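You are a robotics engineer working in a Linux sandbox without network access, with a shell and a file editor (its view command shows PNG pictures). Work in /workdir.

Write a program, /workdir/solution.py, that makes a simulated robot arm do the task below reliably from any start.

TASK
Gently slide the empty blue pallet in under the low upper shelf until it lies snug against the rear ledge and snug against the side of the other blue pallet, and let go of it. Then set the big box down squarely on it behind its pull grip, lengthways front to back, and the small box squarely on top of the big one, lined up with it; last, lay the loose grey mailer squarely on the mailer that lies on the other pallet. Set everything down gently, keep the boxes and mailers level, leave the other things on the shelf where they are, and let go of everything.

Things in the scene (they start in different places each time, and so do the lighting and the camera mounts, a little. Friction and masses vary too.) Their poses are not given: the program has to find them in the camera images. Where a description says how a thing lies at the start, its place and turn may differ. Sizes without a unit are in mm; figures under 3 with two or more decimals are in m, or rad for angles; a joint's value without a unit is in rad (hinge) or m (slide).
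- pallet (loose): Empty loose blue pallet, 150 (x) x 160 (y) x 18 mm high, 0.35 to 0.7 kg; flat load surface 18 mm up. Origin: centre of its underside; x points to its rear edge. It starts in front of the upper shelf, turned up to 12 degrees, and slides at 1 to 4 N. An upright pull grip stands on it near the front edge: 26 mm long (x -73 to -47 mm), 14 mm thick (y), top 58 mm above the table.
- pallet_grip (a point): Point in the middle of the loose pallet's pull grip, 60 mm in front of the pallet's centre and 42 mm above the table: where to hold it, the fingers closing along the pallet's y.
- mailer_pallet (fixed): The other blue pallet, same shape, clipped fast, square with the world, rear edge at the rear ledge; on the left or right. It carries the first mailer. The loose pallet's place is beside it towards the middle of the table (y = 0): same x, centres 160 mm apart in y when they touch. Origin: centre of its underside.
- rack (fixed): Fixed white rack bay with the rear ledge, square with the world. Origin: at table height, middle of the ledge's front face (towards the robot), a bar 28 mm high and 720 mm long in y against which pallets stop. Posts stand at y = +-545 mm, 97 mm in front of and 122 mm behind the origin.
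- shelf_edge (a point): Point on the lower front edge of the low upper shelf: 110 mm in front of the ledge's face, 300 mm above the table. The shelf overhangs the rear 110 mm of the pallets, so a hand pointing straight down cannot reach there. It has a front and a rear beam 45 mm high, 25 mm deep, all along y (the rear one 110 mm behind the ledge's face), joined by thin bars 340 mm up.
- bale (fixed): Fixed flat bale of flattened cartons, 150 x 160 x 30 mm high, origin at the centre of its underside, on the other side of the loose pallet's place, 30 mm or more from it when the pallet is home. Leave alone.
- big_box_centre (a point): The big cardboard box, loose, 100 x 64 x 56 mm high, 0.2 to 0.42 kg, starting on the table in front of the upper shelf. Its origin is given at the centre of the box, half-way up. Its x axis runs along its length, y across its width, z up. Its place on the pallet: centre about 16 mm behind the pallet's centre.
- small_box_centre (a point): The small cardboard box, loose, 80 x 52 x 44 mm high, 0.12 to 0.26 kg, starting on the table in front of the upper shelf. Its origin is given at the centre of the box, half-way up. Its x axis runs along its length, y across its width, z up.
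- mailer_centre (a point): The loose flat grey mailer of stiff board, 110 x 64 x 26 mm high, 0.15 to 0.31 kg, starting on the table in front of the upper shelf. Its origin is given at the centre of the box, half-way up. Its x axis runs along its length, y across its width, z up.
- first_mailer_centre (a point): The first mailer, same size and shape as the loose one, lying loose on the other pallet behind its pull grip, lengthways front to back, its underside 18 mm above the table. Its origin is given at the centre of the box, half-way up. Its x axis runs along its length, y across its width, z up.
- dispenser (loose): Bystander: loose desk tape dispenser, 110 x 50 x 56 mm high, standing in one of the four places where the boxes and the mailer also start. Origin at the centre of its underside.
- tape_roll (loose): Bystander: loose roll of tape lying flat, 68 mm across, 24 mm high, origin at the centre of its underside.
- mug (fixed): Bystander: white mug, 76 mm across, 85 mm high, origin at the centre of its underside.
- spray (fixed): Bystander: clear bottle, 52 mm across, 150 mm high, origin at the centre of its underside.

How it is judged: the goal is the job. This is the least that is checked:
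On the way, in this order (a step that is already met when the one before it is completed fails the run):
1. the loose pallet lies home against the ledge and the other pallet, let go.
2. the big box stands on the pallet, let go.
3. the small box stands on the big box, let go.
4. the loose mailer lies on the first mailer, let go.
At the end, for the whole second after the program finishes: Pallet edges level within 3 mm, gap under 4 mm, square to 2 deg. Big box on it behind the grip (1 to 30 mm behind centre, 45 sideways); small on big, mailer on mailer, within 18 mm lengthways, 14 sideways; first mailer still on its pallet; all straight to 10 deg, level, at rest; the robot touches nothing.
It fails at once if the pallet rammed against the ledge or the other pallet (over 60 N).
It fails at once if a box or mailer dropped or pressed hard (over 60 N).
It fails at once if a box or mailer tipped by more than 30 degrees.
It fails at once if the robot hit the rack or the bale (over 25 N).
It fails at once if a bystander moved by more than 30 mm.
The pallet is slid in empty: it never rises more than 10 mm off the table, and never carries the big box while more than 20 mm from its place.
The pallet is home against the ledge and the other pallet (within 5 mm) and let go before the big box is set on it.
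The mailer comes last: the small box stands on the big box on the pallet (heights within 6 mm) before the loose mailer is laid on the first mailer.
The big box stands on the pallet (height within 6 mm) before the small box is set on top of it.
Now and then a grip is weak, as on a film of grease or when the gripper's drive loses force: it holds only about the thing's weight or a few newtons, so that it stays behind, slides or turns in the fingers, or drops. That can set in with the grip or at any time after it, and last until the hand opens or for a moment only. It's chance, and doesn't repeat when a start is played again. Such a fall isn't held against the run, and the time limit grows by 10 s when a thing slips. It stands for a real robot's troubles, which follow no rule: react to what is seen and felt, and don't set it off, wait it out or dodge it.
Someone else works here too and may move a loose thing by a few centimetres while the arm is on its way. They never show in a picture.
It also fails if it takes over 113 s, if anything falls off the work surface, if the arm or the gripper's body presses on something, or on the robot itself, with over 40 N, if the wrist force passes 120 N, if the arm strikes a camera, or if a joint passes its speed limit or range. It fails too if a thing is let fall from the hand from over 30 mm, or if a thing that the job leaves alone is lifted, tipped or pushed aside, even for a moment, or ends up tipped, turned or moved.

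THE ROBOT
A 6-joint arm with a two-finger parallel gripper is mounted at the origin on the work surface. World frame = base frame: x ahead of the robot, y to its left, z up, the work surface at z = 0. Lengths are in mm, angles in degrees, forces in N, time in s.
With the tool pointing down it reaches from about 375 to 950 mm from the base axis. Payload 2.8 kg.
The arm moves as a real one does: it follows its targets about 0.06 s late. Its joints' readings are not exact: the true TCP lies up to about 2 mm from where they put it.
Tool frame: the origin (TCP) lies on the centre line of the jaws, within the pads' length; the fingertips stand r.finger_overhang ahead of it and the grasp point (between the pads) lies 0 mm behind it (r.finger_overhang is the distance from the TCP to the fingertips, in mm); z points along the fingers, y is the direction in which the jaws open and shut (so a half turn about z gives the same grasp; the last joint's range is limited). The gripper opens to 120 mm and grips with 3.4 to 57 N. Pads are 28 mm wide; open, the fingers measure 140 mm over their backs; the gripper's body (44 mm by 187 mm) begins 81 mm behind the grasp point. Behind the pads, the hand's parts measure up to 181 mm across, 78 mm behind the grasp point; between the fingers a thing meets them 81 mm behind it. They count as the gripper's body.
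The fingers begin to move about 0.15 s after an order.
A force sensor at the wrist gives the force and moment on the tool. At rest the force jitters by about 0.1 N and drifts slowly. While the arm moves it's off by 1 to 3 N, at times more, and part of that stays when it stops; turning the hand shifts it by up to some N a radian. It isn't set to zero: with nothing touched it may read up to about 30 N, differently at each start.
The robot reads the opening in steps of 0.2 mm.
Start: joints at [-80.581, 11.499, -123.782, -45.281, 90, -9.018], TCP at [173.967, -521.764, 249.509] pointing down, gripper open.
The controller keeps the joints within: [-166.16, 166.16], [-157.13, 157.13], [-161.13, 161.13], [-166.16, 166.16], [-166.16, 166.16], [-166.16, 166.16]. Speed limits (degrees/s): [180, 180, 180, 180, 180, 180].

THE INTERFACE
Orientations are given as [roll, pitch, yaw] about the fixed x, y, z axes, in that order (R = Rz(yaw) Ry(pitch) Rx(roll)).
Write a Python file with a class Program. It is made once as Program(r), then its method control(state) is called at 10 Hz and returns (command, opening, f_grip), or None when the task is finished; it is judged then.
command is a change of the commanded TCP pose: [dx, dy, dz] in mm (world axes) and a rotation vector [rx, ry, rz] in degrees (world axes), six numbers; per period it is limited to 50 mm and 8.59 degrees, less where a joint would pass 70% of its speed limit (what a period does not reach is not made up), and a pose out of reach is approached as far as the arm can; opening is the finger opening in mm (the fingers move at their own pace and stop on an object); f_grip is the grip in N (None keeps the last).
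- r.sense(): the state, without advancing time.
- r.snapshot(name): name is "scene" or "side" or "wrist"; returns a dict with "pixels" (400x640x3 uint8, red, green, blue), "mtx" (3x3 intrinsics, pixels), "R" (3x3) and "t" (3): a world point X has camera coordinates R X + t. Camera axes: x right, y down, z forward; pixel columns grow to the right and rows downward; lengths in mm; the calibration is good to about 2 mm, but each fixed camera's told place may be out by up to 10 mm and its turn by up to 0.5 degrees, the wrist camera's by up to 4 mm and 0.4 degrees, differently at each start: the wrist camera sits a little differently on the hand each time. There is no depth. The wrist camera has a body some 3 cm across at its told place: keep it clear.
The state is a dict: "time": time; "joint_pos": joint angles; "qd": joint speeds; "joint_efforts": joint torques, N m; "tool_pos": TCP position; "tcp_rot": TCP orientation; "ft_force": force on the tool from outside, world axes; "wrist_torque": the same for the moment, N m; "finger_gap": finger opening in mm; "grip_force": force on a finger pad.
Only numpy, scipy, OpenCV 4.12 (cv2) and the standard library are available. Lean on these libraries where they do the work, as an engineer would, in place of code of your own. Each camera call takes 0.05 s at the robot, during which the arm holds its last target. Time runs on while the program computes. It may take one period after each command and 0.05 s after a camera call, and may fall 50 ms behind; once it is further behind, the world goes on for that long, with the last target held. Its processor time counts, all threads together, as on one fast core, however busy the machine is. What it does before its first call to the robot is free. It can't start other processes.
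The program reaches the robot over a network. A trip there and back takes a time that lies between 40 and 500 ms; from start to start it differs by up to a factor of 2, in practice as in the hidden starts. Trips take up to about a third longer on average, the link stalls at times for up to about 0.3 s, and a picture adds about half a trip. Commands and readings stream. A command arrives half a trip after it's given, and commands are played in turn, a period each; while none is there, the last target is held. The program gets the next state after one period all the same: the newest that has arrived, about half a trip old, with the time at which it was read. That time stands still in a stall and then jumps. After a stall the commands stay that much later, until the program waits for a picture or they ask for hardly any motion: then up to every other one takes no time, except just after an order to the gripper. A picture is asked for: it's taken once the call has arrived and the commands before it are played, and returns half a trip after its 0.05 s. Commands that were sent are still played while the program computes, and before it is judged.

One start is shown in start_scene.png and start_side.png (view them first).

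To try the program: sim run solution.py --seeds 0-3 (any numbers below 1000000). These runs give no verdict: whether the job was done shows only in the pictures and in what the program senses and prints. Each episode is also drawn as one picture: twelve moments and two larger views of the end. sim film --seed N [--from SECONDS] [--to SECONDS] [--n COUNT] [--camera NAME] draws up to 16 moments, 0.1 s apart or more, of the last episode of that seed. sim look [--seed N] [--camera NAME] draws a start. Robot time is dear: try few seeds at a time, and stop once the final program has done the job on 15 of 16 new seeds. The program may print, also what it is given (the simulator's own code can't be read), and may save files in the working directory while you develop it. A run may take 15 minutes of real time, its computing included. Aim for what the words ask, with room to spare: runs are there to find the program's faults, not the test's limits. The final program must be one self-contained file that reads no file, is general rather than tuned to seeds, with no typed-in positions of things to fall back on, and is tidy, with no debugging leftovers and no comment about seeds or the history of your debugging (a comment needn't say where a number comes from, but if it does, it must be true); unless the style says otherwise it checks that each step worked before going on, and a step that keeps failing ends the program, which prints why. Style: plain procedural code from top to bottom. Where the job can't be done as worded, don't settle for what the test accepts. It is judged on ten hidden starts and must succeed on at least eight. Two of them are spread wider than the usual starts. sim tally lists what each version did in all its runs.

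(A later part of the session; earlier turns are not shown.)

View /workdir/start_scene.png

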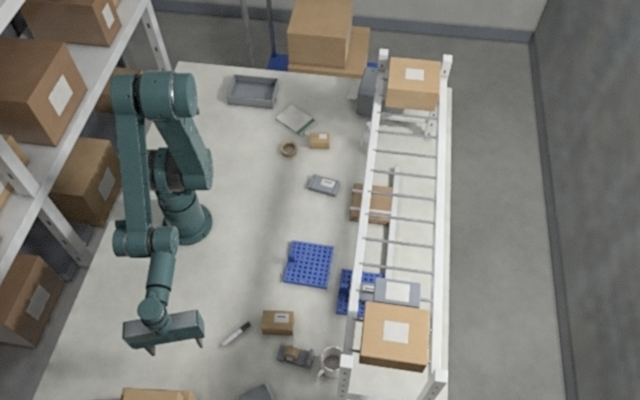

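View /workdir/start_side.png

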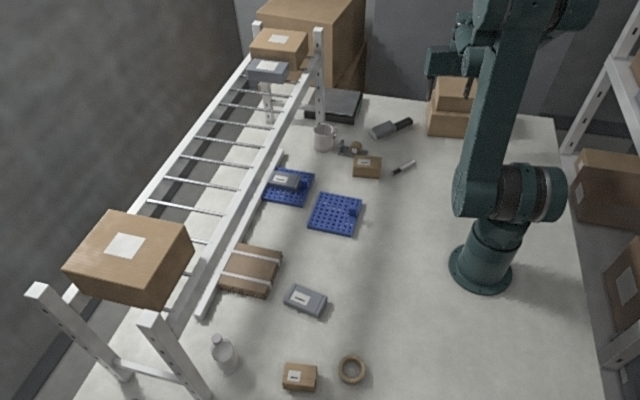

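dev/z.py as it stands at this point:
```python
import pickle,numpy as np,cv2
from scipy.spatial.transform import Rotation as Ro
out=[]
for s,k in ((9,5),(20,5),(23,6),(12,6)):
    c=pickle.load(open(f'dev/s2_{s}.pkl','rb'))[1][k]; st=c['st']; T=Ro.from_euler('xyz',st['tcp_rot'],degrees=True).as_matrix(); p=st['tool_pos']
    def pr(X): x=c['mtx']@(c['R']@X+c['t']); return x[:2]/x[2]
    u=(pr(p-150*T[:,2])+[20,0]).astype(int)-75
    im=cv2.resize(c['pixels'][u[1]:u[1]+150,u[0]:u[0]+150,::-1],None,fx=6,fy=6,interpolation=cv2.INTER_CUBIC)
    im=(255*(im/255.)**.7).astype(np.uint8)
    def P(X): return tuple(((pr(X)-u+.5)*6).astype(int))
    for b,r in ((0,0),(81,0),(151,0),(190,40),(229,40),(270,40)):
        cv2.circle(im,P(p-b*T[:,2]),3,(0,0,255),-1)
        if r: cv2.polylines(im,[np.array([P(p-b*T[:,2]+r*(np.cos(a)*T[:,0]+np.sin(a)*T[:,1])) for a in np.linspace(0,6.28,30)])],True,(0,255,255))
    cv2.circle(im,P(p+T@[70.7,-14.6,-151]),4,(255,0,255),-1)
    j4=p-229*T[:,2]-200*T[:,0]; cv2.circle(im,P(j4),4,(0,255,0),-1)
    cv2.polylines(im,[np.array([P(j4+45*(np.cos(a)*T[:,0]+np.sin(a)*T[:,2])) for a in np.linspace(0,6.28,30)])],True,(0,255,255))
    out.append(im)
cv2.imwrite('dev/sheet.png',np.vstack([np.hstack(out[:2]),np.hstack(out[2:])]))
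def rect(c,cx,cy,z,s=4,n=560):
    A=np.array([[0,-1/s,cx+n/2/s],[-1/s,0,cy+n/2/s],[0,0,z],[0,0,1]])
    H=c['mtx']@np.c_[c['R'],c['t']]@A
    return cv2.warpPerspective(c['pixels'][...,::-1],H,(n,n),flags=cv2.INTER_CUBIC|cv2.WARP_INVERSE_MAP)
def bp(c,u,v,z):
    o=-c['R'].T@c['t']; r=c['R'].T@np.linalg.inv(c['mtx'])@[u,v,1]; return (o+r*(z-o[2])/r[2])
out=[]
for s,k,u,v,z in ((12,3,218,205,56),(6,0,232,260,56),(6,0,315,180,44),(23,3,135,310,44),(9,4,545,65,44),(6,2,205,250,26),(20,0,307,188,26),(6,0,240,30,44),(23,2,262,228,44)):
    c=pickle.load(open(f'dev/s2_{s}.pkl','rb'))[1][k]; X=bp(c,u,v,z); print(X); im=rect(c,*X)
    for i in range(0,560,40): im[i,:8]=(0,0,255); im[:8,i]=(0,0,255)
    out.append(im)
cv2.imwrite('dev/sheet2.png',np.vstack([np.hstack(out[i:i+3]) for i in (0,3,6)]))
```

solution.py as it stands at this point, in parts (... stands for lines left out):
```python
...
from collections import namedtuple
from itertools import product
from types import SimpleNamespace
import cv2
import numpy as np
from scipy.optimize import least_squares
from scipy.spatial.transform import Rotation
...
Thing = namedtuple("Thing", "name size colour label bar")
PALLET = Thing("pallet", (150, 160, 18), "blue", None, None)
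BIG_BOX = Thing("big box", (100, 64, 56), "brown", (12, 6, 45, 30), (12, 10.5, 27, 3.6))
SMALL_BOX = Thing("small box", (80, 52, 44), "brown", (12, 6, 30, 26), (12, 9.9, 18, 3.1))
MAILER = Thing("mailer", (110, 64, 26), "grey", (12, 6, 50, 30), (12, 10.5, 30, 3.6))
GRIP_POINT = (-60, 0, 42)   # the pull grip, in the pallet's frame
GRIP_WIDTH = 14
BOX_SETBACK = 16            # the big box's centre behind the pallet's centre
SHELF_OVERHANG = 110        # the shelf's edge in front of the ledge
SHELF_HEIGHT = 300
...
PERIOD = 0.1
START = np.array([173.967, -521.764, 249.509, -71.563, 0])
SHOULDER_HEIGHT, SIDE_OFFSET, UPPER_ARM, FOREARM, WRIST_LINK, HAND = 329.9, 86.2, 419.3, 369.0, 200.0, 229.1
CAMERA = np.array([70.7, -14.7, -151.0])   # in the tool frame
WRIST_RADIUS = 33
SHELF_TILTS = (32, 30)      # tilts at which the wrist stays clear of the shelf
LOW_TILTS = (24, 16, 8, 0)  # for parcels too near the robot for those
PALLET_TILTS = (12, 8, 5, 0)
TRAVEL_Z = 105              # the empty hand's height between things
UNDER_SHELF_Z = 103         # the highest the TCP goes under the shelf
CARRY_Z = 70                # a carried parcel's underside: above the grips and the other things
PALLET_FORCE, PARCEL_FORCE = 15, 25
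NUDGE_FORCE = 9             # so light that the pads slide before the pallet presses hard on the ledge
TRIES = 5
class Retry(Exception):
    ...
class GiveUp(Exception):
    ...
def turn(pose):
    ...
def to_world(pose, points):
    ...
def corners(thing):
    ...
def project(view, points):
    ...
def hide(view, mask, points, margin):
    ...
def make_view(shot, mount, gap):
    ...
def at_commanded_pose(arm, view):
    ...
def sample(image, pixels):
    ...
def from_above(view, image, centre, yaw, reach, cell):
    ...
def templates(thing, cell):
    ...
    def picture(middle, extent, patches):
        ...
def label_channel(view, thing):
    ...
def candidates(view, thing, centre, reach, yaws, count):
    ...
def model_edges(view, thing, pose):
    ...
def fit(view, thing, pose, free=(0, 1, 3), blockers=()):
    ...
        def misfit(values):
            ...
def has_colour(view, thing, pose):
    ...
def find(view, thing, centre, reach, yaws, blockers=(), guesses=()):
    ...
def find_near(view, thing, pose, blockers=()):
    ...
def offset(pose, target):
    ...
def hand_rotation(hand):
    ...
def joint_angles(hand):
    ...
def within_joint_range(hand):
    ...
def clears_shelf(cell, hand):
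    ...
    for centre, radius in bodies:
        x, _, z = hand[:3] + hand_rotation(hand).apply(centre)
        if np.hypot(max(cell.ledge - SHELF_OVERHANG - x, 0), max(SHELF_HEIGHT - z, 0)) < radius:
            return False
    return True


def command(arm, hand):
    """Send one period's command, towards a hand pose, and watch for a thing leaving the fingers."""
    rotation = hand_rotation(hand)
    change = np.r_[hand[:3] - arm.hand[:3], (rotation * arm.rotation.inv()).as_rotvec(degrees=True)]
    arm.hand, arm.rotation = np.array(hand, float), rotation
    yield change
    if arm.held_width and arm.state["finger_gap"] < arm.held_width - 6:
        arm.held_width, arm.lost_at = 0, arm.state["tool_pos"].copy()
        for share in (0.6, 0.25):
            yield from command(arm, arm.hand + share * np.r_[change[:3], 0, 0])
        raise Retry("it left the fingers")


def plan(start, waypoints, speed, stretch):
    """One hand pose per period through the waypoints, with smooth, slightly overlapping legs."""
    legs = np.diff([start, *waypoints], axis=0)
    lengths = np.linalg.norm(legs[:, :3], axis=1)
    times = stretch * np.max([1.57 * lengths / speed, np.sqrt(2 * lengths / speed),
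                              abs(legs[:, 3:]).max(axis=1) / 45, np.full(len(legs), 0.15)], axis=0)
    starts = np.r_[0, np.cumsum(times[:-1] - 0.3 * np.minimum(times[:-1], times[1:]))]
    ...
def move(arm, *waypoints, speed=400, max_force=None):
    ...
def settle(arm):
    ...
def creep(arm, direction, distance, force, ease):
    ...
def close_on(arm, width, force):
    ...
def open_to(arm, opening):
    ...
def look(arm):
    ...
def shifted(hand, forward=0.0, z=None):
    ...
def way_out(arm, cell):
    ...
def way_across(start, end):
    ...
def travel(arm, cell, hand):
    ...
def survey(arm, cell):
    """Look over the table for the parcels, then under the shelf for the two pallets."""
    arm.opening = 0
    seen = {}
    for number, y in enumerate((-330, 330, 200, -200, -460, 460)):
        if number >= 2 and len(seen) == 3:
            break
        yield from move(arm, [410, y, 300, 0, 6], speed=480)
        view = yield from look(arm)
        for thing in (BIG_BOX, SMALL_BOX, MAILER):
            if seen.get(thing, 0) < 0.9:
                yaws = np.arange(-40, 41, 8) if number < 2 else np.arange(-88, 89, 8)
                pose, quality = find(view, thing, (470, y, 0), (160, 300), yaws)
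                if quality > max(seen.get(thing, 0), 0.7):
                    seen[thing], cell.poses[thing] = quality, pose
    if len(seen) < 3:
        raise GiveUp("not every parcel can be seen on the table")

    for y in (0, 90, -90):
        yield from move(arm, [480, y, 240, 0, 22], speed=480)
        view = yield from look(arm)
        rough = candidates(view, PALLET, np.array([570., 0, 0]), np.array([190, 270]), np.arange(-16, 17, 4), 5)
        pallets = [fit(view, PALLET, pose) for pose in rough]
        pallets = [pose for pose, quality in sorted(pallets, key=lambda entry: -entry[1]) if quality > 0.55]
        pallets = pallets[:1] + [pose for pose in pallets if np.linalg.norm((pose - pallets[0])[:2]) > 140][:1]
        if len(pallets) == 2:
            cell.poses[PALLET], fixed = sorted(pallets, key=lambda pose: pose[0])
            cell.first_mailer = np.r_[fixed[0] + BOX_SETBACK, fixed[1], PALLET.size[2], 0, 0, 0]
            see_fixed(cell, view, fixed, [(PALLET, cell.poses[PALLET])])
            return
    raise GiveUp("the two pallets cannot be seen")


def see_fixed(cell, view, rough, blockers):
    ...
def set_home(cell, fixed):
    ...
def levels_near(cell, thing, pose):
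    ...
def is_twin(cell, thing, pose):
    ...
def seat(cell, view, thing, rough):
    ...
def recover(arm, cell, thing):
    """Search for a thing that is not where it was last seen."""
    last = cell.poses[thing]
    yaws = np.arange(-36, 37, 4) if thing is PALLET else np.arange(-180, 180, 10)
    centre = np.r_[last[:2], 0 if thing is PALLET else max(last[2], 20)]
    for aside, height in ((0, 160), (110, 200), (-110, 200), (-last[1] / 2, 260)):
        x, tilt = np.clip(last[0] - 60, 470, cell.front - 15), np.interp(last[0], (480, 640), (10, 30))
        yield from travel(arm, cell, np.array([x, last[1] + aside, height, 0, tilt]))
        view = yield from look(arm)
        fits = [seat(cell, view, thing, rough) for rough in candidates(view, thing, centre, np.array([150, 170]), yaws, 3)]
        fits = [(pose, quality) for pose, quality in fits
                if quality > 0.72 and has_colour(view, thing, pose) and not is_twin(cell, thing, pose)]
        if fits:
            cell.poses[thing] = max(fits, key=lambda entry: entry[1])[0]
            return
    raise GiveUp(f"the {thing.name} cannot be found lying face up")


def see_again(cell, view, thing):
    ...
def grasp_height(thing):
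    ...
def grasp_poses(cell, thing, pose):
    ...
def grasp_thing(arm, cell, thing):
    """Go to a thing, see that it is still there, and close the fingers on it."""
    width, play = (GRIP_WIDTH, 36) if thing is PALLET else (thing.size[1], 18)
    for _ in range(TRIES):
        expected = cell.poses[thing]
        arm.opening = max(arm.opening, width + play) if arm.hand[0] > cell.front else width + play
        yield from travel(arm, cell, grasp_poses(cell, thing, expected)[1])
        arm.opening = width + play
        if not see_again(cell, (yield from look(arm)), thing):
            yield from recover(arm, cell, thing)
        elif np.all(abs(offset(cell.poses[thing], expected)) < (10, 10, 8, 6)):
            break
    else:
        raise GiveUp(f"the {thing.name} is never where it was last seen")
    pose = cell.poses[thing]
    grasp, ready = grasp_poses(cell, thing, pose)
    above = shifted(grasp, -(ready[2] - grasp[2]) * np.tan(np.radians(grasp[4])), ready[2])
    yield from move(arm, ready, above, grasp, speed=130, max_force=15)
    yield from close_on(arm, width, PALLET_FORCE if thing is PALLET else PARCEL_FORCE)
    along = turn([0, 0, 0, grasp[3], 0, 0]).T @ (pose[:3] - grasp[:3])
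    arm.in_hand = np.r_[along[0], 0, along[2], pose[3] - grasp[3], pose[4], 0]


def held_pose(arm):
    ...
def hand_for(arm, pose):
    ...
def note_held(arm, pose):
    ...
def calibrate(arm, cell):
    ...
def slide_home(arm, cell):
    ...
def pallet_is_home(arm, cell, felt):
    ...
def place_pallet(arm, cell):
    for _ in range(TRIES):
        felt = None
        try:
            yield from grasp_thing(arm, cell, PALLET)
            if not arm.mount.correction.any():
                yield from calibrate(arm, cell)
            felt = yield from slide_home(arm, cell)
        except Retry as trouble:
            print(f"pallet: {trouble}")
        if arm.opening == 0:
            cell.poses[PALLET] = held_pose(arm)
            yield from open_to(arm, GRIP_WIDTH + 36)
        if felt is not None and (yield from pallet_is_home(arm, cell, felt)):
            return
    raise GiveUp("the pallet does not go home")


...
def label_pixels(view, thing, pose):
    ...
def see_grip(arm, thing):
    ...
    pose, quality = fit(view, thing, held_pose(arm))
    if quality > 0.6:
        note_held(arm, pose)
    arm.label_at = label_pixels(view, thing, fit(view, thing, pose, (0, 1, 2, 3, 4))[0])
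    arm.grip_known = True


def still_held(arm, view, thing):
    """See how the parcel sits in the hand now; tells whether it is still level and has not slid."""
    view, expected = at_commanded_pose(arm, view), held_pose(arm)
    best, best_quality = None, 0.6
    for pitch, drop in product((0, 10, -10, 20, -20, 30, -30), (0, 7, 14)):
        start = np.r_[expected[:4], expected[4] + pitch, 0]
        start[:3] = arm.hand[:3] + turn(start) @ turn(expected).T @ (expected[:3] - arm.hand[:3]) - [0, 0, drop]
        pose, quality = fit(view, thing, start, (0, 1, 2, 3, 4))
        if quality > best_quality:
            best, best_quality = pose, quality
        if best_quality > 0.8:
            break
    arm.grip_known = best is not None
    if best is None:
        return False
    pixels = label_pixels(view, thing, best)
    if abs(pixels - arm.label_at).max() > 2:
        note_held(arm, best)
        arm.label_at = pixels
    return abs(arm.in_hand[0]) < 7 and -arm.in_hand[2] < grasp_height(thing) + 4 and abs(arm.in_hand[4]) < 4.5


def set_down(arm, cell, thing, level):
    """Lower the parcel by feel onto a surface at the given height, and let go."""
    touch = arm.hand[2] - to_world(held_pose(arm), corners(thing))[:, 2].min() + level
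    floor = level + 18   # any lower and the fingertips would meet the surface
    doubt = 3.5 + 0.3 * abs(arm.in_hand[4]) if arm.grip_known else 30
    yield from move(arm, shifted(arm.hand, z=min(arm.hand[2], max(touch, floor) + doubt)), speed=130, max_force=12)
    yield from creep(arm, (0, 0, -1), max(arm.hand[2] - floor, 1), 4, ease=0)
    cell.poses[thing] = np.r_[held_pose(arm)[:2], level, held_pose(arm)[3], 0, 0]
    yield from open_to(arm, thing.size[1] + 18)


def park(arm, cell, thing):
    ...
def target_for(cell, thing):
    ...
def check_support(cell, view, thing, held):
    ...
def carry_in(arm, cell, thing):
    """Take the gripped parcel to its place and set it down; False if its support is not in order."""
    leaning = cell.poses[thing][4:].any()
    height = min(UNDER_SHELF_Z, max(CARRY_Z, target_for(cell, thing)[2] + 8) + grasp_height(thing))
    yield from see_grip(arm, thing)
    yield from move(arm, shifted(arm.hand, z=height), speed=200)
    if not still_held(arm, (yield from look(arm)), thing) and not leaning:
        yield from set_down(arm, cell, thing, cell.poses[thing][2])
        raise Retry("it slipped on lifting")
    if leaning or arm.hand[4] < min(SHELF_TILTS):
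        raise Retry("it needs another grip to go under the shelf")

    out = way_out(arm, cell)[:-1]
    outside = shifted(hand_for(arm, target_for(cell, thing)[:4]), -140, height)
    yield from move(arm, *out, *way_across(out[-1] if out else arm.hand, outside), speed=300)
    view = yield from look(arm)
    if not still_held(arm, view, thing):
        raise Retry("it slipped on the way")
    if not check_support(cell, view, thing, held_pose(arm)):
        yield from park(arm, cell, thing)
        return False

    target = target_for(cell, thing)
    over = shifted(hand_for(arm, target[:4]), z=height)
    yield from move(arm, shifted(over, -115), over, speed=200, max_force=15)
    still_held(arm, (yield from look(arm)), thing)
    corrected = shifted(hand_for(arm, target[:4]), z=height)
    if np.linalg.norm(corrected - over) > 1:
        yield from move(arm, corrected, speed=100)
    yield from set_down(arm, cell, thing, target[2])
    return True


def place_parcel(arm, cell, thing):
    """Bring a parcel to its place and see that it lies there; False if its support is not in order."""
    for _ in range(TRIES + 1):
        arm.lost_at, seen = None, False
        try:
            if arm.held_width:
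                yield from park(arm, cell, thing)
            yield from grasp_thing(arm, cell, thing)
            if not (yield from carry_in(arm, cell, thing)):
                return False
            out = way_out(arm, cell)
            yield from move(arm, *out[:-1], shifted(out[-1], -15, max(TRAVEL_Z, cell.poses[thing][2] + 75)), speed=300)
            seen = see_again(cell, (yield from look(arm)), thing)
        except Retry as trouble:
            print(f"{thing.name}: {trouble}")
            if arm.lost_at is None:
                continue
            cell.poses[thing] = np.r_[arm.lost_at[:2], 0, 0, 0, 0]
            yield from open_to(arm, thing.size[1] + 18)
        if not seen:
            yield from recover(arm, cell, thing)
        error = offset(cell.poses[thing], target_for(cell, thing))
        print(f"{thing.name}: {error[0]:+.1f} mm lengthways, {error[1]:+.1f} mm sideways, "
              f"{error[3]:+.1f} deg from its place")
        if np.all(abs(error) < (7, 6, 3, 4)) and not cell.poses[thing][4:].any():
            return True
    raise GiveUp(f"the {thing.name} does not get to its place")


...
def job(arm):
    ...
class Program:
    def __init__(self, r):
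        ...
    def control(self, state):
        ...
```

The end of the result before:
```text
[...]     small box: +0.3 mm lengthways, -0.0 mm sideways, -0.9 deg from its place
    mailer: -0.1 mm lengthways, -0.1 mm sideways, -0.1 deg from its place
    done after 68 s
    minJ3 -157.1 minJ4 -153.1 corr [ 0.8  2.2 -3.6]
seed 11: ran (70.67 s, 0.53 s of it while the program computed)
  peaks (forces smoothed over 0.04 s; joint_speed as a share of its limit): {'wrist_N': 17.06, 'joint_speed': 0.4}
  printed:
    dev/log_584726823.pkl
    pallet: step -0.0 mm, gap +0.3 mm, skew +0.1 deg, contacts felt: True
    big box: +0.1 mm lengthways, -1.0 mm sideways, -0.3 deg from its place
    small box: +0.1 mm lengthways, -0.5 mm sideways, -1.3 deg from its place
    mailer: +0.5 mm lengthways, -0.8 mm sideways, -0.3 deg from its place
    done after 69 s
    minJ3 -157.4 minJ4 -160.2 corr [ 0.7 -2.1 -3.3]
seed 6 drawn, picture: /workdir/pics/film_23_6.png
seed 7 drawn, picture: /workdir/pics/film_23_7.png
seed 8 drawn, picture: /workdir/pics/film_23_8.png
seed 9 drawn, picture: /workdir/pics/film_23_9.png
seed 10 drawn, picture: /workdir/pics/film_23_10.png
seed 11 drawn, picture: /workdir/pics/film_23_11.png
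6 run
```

```bash
cd /workdir; cat > dev/ends.py <<'E'
import sys,cv2,numpy as np,glob,re
ims=[]
for s in sys.argv[1:]:
    f=max(glob.glob(f'pics/film_*_{s}.png'),key=lambda f:int(re.findall(r'\d+',f)[0])); im=cv2.imread(f)[675:]
    im=np.hstack([im[:330,:600],cv2.resize(im[60:390,680:1080],(400,330))]); cv2.putText(im,s,(5,320),0,1,(0,0,255),2); ims.append(im)
if len(ims)%2: ims.append(ims[0]*0)
cv2.imwrite('dev/sheet2.png',np.vstack([np.hstack(ims[i:i+2]) for i in range(0,len(ims),2)]))
E
python3 dev/ends.py 6 7 8 9 10 11
for f in 502798299 502750753 502585323; do echo $f; python3 dev/show.py dev/log_$f.pkl p | grep -n -B4 -A5 "recover/travel\|command" | cut -c1-150| head -24; done; python3 dev/show.py dev/log_502798299.pkl pfi 60 76 | awk '$1>60 && $1<76' | cut -c1-150
```

View /workdir/dev/sheet2.png

View /workdir/dev/sheet.png

```text
502798299
502750753
41-38.0 place_parcel/grasp_thing/move [462.6 455.4  79.9   4.   32. ] F [-0.7 -4.7  1.3] gap 70.0 0.0
42-39.6 place_parcel/grasp_thing/close_on [500.1 458.3  20.5   4.   32. ] F [-0.8 -5.2  0. ] gap 70.0 0.0
43-40.2 place_parcel/carry_in/see_grip/look [500.1 458.3  20.5   4.   32. ] F [-0.8 -4.7  0.4] gap 52.0 14.7
44-40.3 place_parcel/carry_in/move [500.1 458.3  22.5   4.   32. ] F [-0.8 -4.8  0.5] gap 52.0 8.4
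45:41.3 place_parcel/carry_in/move/command [500.1 458.3  92.5   4.   32. ] F [-0.9 -4.5  2.1] gap 29.7 0.0
46-41.5 place_parcel/open_to [500.1 458.3  95.3   4.   32. ] F [-1.  -5.4 -0.2] gap 0.4 0.0
47:42.1 place_parcel/recover/travel/move [500.1 458.3  98.9   4.   32. ] F [-0.7 -4.8 -0.2] gap 66.2 0.0
48-43.0 place_parcel/recover/look [470.  459.1 160.    0.   12.6] F [-0.1 -5.8 -0.2] gap 70.0 0.0
49-43.0 place_parcel/grasp_thing/travel/move [469.5 459.  156.    0.2  13.6] F [-0.6 -4.5  1.2] gap 70.0 0.0
50-44.2 place_parcel/grasp_thing/look [459.1 455.4  79.9   4.4  32. ] F [-0.5 -3.7 -2.2] gap 70.0 0.0
51-44.3 place_parcel/grasp_thing/move [459.4 455.7  79.9   4.4  32. ] F [-0.6 -5.9 -1.4] gap 70.0 0.0
52-45.9 place_parcel/grasp_thing/close_on [496.5 458.7  20.5   4.4  32. ] F [-0.3 -4.7  0.7] gap 70.0 0.0
502585323
72-62.4 place_parcel/grasp_thing/move [366.8 417.1  79.9  -9.5  32. ] F [2.  1.2 5.5] gap 82.1 0.0
73-64.0 place_parcel/grasp_thing/close_on [403.4 411.3  20.5  -9.5  32. ] F [3.9 0.8 6.3] gap 82.1 0.0
74-64.6 place_parcel/carry_in/see_grip/look [403.4 411.3  20.5  -9.5  32. ] F [2.6 0.5 5.8] gap 63.8 25.0
75-64.7 place_parcel/carry_in/move [403.4 411.3  22.6  -9.5  32. ] F [2.8 0.3 5.9] gap 64.0 13.0
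76:65.7 place_parcel/carry_in/move/command [403.4 411.3  79.9  -9.5  32. ] F [ 4.1 -0.4  8.2] gap 19.6 0.0
77-65.9 place_parcel/open_to [403.4 411.3  82.7  -9.5  32. ] F [0.8 0.8 6.7] gap 0.4 0.0
78:66.6 place_parcel/recover/travel/move [403.4 411.3  87.3  -9.5  32. ] F [2.6 0.3 5.8] gap 81.2 0.0
79-67.6 place_parcel/recover/look [470.  412.4 160.    0.   10. ] F [ 4.8 -0.6  3.8] gap 82.1 0.0
80-67.7 place_parcel/grasp_thing/travel/move [470.  412.4 160.    0.   10. ] F [3.4 0.8 5.5] gap 82.1 0.0
81-69.4 place_parcel/grasp_thing/look [363.7 418.3  79.9  -9.7  32. ] F [3.3 0.4 7.2] gap 82.1 0.0
82-69.5 place_parcel/grasp_thing/move [364.4 418.6  79.9  -9.7  32. ] F [2.3 1.5 5.7] gap 82.1 0.0
83-71.0 place_parcel/grasp_thing/close_on [401.2 412.4  20.5  -9.7  32. ] F [ 2.6 -0.4  6.2] gap 82.1 0.0
60.8 place_parcel/grasp_thing/look [361.2 461.4  79.9  21.4  32. ] F [-5.7  6.6  1. ] gap 82.1 0.0
61.0 place_parcel/grasp_thing/move [361.9 462.3  79.9  21.3  32. ] F [-4.9  6.8 -0.2] gap 82.1 0.0
62.6 place_parcel/grasp_thing/close_on [396.7 476.1  20.5  21.3  32. ] F [-5.4  6.4  0.5] gap 82.1 0.0
63.2 place_parcel/carry_in/see_grip/look [396.7 476.1  20.5  21.3  32. ] F [-6.4  6.5  1.6] gap 63.8 25.0
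63.3 place_parcel/carry_in/move [396.7 476.1  22.6  21.3  32. ] F [-6.8  6.2  2.5] gap 63.8 25.0
64.4 place_parcel/carry_in/look [396.7 476.1  90.5  21.3  32. ] F [-6.1  6.4 -2. ] gap 63.6 25.0
64.5 place_parcel/carry_in/set_down/move [396.7 476.1  89.   21.3  32. ] F [-6.4  7.4 -2.7] gap 63.6 25.0
65.8 place_parcel/carry_in/set_down/creep/settle [396.7 476.1  30.7  21.3  32. ] F [-6.7  6.4 -2.6] gap 63.6 25.0
66.1 place_parcel/carry_in/set_down/creep [396.7 476.1  30.   21.3  32. ] F [-5.8  6.8 -2.6] gap 63.6 25.0
67.1 place_parcel/carry_in/set_down/open_to [396.7 476.1  27.2  21.3  32. ] F [-8.3  5.7  6.7] gap 63.6 25.0
67.6 place_parcel/grasp_thing/travel/move [396.7 476.1  31.9  21.3  32. ] F [-6.3  6.6 -1.6] gap 81.4 0.0
68.8 place_parcel/grasp_thing/look [359.4 461.6  79.9  21.3  32. ] F [-5.8  7.1  0.7] gap 82.1 0.0
68.9 place_parcel/grasp_thing/move [360.6 462.   79.9  21.3  32. ] F [-5.   7.2  0.5] gap 82.1 0.0
70.6 place_parcel/grasp_thing/close_on [395.9 475.7  20.5  21.4  32. ] F [-6.3  6.9  0.2] gap 82.1 0.0
71.2 place_parcel/carry_in/see_grip/look [395.9 475.7  20.5  21.4  32. ] F [-5.8  7.2 -0.3] gap 63.8 25.0
71.3 place_parcel/carry_in/move [395.9 475.7  22.6  21.4  32. ] F [-6.   7.3 -0.2] gap 63.8 25.0
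72.6 place_parcel/carry_in/look [395.9 475.7  90.5  21.4  32. ] F [-4.6  5.8 -2.4] gap 63.8 25.0
72.7 place_parcel/carry_in/move [395.9 472.2  90.5  21.3  32. ] F [-6.3  6.7 -1.8] gap 63.8 25.0
61.22 23 mailer 3 [396.7 476.1   0.   21.3   0.    0. ] d [ 0.   0.8  0.  -0.1  0.   0. ] 0.97
63.54 24 mailer 3 [396.6 476.    0.   21.2   0.    0. ] d [-0.1 -0.1  0.  -0.1  0.   0. ] 0.85
63.54 24 mailer 5 [395.7 475.7   1.7  21.1   2.    0. ] d [-1.  -0.3  1.7 -0.   2.   0. ] 0.83
64.82 25 mailer 5 [394.  475.1  65.2  21.3   1.4   0. ] d [-2.6 -1.  -4.8  0.   1.4  0. ] 0.86
69.32 26 mailer 3 [395.9 475.7   0.   21.4   0.    0. ] d [-0.9 -0.4  0.   0.1  0.   0. ] 1.0
71.6 27 mailer 3 [395.8 475.6   0.   21.3   0.    0. ] d [-0.  -0.1  0.  -0.   0.   0. ] 0.87
71.6 27 mailer 5 [395.  475.4   1.9  21.3   1.7   0. ] d [-0.8 -0.2  1.9 -0.   1.7  0. ] 0.84
72.94 28 mailer 5 [395.  475.4  71.8  21.3   1.7   0. ] d [-0.8 -0.3  1.8 -0.1  1.7  0. ] 0.86
```

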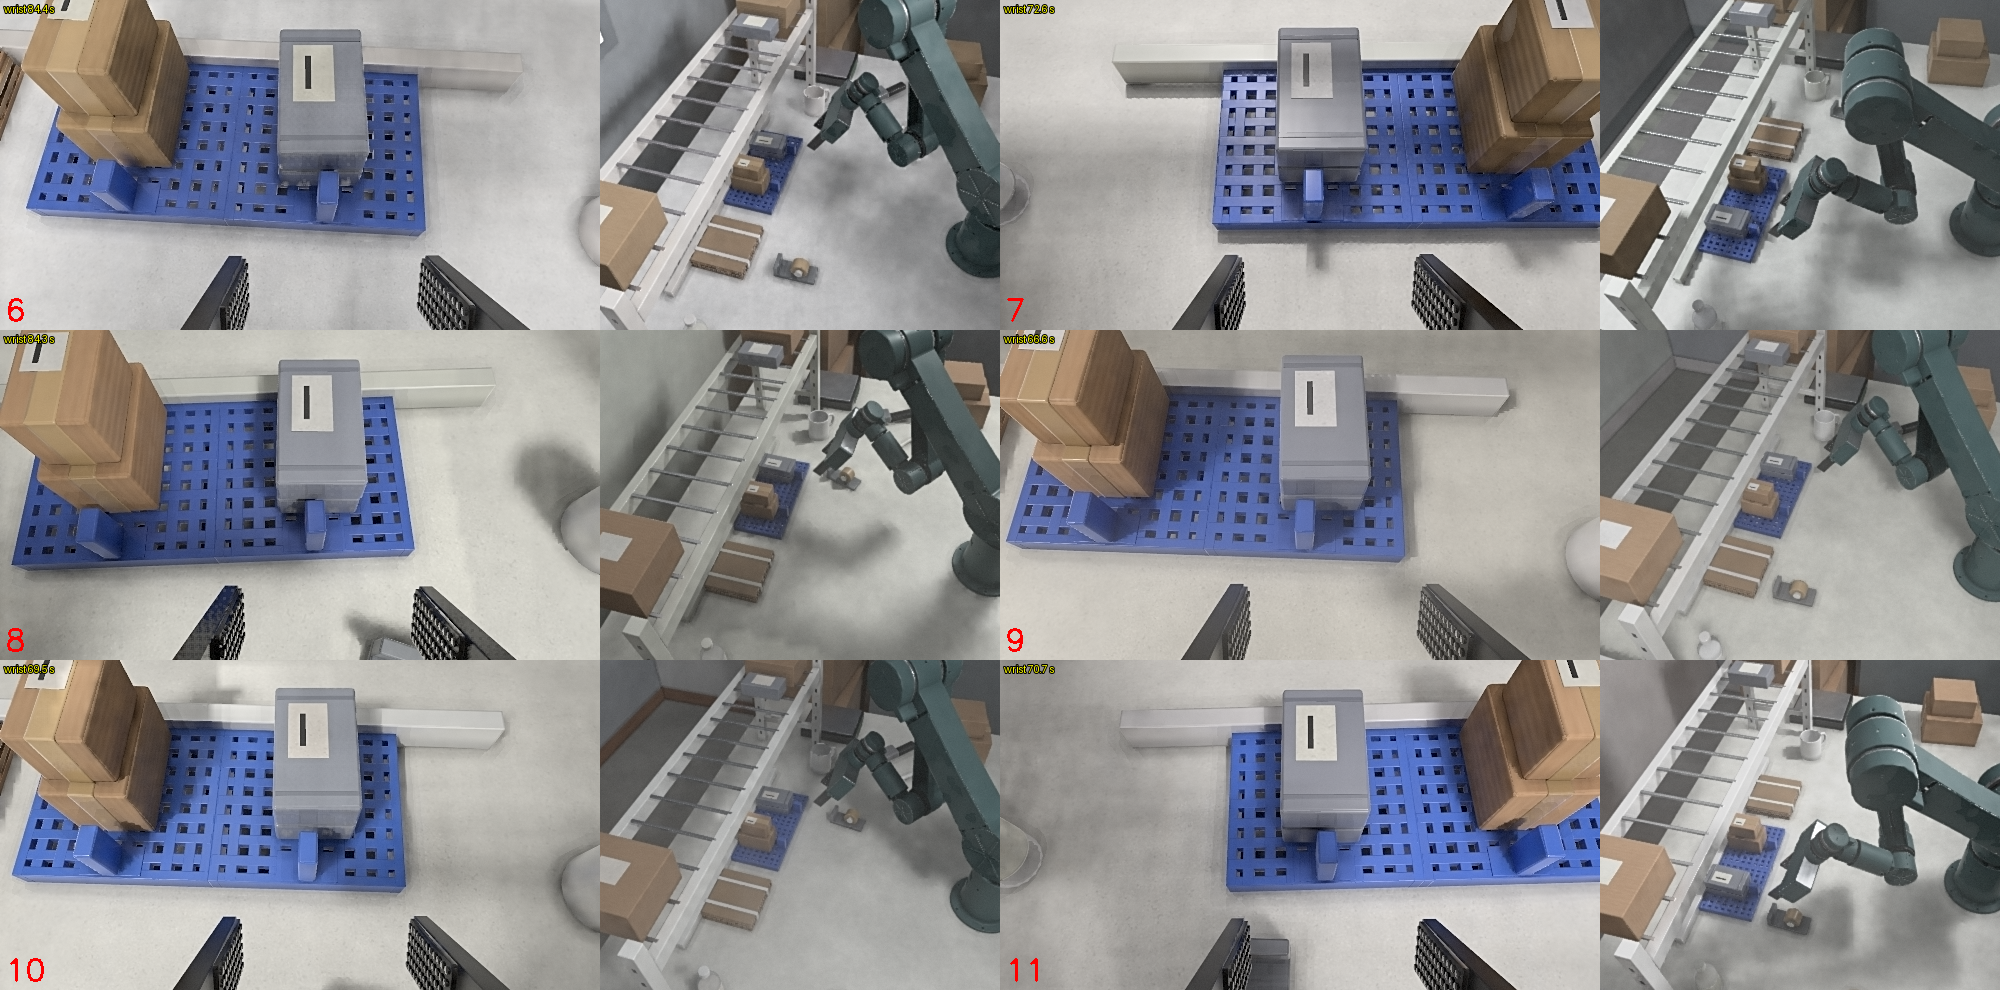

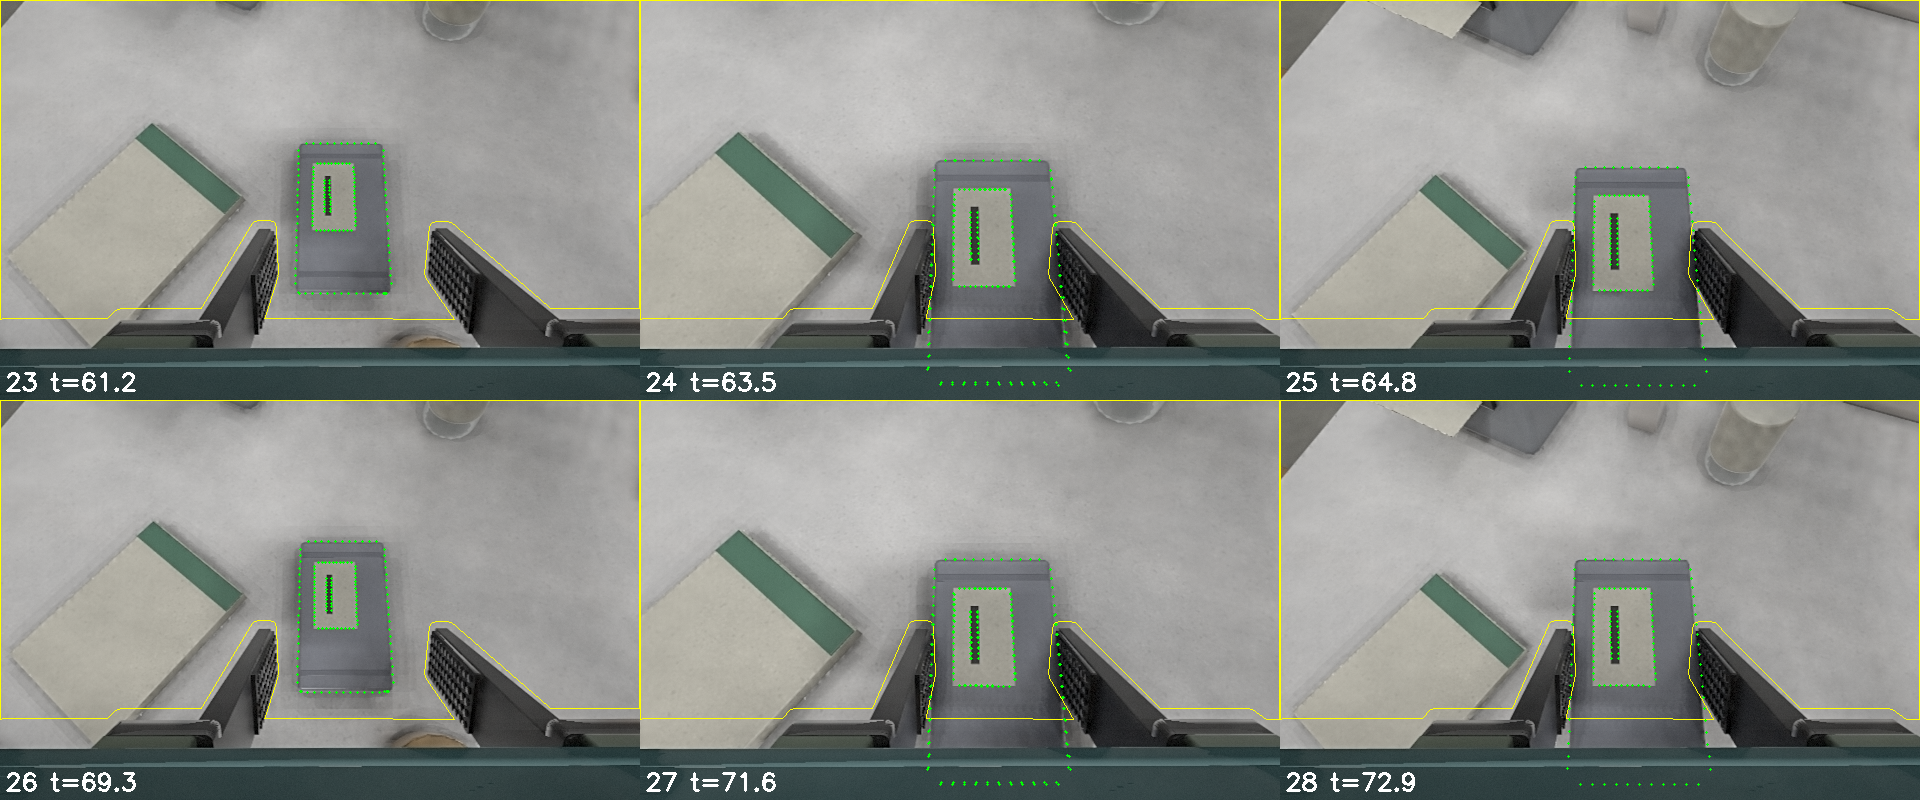

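```bash
cd /workdir; python3 - <<'E'
exec(open('dev/ed.py').read())
sub("def command","def plan",'''def command(arm, hand):
    """Send one period's command, towards a hand pose, and watch for the grip letting go."""
    rotation = hand_rotation(hand)
    change = np.r_[hand[:3] - arm.hand[:3], (rotation * arm.rotation.inv()).as_rotvec(degrees=True)]
    arm.hand, arm.rotation = np.array(hand, float), rotation
    yield change
    spread = arm.state["finger_gap"] - arm.held_width
    if arm.held_width and (spread < -6 or (arm.held_width == GRIP_WIDTH and spread > 4)):
        arm.held_width, arm.lost_at = 0, arm.state["tool_pos"].copy()
        for share in (0.6, 0.25):
            yield from command(arm, arm.hand + share * np.r_[change[:3], 0, 0])
        raise Retry("it left the fingers" if spread < 0 else "it turned in the fingers")


''')
rep("np.arange(-36, 37, 4) if thing is PALLET","np.arange(-60, 61, 4) if thing is PALLET")
rep("[480, y, 240, 0, 22]","[465, y, 250, 0, 18]")
rep("TRIES = 5\n","PALLET_PLAY, PARCEL_PLAY = 36, 15   # how much wider than the thing the fingers open\nTRIES = 5\n")
rep("(GRIP_WIDTH, 36) if thing is PALLET else (thing.size[1], 18)","(GRIP_WIDTH, PALLET_PLAY) if thing is PALLET else (thing.size[1], PARCEL_PLAY)")
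rep("GRIP_WIDTH + 36","GRIP_WIDTH + PALLET_PLAY"); rep("thing.size[1] + 18","thing.size[1] + PARCEL_PLAY")
rep('''    return abs(arm.in_hand[0]) < 7 and -arm.in_hand[2] < grasp_height(thing) + 4 and abs(arm.in_hand[4]) < 4.5
''','''    return abs(arm.in_hand[0]) < 7 and hang(arm, thing) < grasp_height(thing) + 4 and abs(arm.in_hand[4]) < 4.5
''')
rep('''def still_held(''','''def hang(arm, thing):
    """How far the held parcel's lowest corner is below the TCP."""
    return arm.hand[2] - to_world(held_pose(arm), corners(thing))[:, 2].min()


def still_held(''')
rep("touch = arm.hand[2] - to_world(held_pose(arm), corners(thing))[:, 2].min() + level","touch = level + hang(arm, thing)")
rep('''    yield from see_grip(arm, thing)
''','''    yield from see_grip(arm, thing)
    if arm.state["grip_force"] < PARCEL_FORCE / 2:
        yield from open_to(arm, thing.size[1] + PARCEL_PLAY)
        raise Retry("the grip is weak")
''')
save()
E
cat > dev/inj.py <<'E'

_P2=Program
class Program(_P2):
    done=set(); left=0
    def control(s,st):
        o=_P2.control(s,st)
        if o is None: return o
        g=s.commands; n=[]; th=None
        while g is not None and g.gi_frame is not None:
            n.append(g.gi_code.co_name)
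            if n[-1]=='carry_in': th=g.gi_frame.f_locals['thing']; loc=g.gi_frame.f_locals
            g=g.gi_yieldfrom
        if th is not None and th.name not in s.done and n[-2]=='move':
            w=PLAN.get(th.name)
            if (w=='way' and 'outside' in loc and 'target' not in loc and abs(s.arm.hand[1]-loc['outside'][1])<0.6*abs(loc['cell'].poses[th][1]-loc['outside'][1])) or (isinstance(w,int) and 'over' in loc and loc['over'][0]-s.arm.hand[0]<=w):
                s.done.add(th.name); s.left=3; s.w=th.size[1]; print('INJECT',th.name,w,round(st['time'],1),s.arm.hand)
        if s.left: s.left-=1; return o[0],s.w+6,o[2]
        return o
E
run(){ (cat solution.py dev/tail.py; echo "PLAN=$2"; cat dev/inj.py) > dev/inj_$1.py; sim run dev/inj_$1.py --seeds $1; }
run 12 "{'big box':'way','small box':'way','mailer':'way'}"; run 13 "{'big box':90,'small box':70,'mailer':5}";  run 14 "{'big box':30,'small box':20,'mailer':70}"
```

```text
seed 12: ran (91.23 s, 2.14 s of it while the program computed)
  peaks (forces smoothed over 0.04 s; joint_speed as a share of its limit): {'wrist_N': 20.36, 'joint_speed': 0.59}
  printed:
    dev/log_791499757.pkl
    pallet: step -0.2 mm, gap +0.0 mm, skew -0.1 deg, contacts felt: True
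    INJECT big box way 28.0 [528.3 169.8  98.    6.9  32. ]
    big box: it left the fingers
    big box: -145.4 mm lengthways, +150.8 mm sideways, +8.0 deg from its place
    big box: +0.4 mm lengthways, -1.0 mm sideways, -0.3 deg from its place
    INJECT small box way 51.6 [ 402.  -244.9  102.5    7.6   32. ]
    small box: it left the fingers
    small box: -263.0 mm lengthways, -173.5 mm sideways, +18.5 deg from its place
    small box: +0.6 mm lengthways, -0.8 mm sideways, +0.3 deg from its place
    INJECT mailer way 74.0 [ 489.  -239.3   90.5    0.1   32. ]
    mailer: it left the fingers
    mailer: -177.9 mm lengthways, -22.0 mm sideways, +3.5 deg from its place
    mailer: -0.7 mm lengthways, -0.6 mm sideways, -0.2 deg from its place
    done after 90 s
    minJ3 -156.0 minJ4 -150.0 corr [-0.4  0.2  1.7]
seed 12 drawn, picture: /workdir/pics/film_24_12.png
1 run
seed 13: ran (40.78 s, 1.07 s of it while the program computed)
  peaks (forces smoothed over 0.04 s; joint_speed as a share of its limit): {'wrist_N': 20.96, 'joint_speed': 0.4}; upsets: ['pallet was moved 32 mm at 6.0 s']
  printed:
    dev/log_899140327.pkl
    pallet: step +0.1 mm, gap -0.1 mm, skew +0.1 deg, contacts felt: True
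    INJECT big box 90 27.7 [606.  -34.2  98.    0.   32. ]
    stopped: the big box cannot be found lying face up
    minJ3 -156.0 minJ4 -142.4 corr [-0.2 -2.9  0.8]
seed 13 drawn, picture: /workdir/pics/film_25_13.png
1 run
seed 14: stopped at 113.01 s: out of time (113.01 s, 3.96 s of it while the program computed)
  peaks (forces smoothed over 0.04 s; joint_speed as a share of its limit): {'wrist_N': 21.35, 'joint_speed': 0.4}
  printed:
    dev/log_945826438.pkl
    pallet: step +0.1 mm, gap -0.0 mm, skew -0.1 deg, contacts felt: True
    INJECT big box 30 31.9 [663.7 -26.4  98.    0.   32. ]
    big box: it left the fingers
    big box: -11.1 mm lengthways, +0.1 mm sideways, +0.9 deg from its place
    big box: +0.5 mm lengthways, -0.5 mm sideways, +0.2 deg from its place
    INJECT small box 20 59.1 [663.9 -26.9 102.5  -0.   32. ]
    small box: -18.9 mm lengthways, +0.7 mm sideways, -1.3 deg from its place
    small box: +0.1 mm lengthways, -0.2 mm sideways, -0.2 deg from its place
    mailer: the grip is weak
    INJECT mailer 70 90.4 [ 620.5 -198.3   90.5    1.2   32. ]
    mailer: it left the fingers
    mailer: -51.1 mm lengthways, -11.6 mm sideways, -7.8 deg from its place
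    mailer: it needs another grip to go under the shelf
seed 14 drawn, picture: /workdir/pics/film_26_14.png
1 run
```

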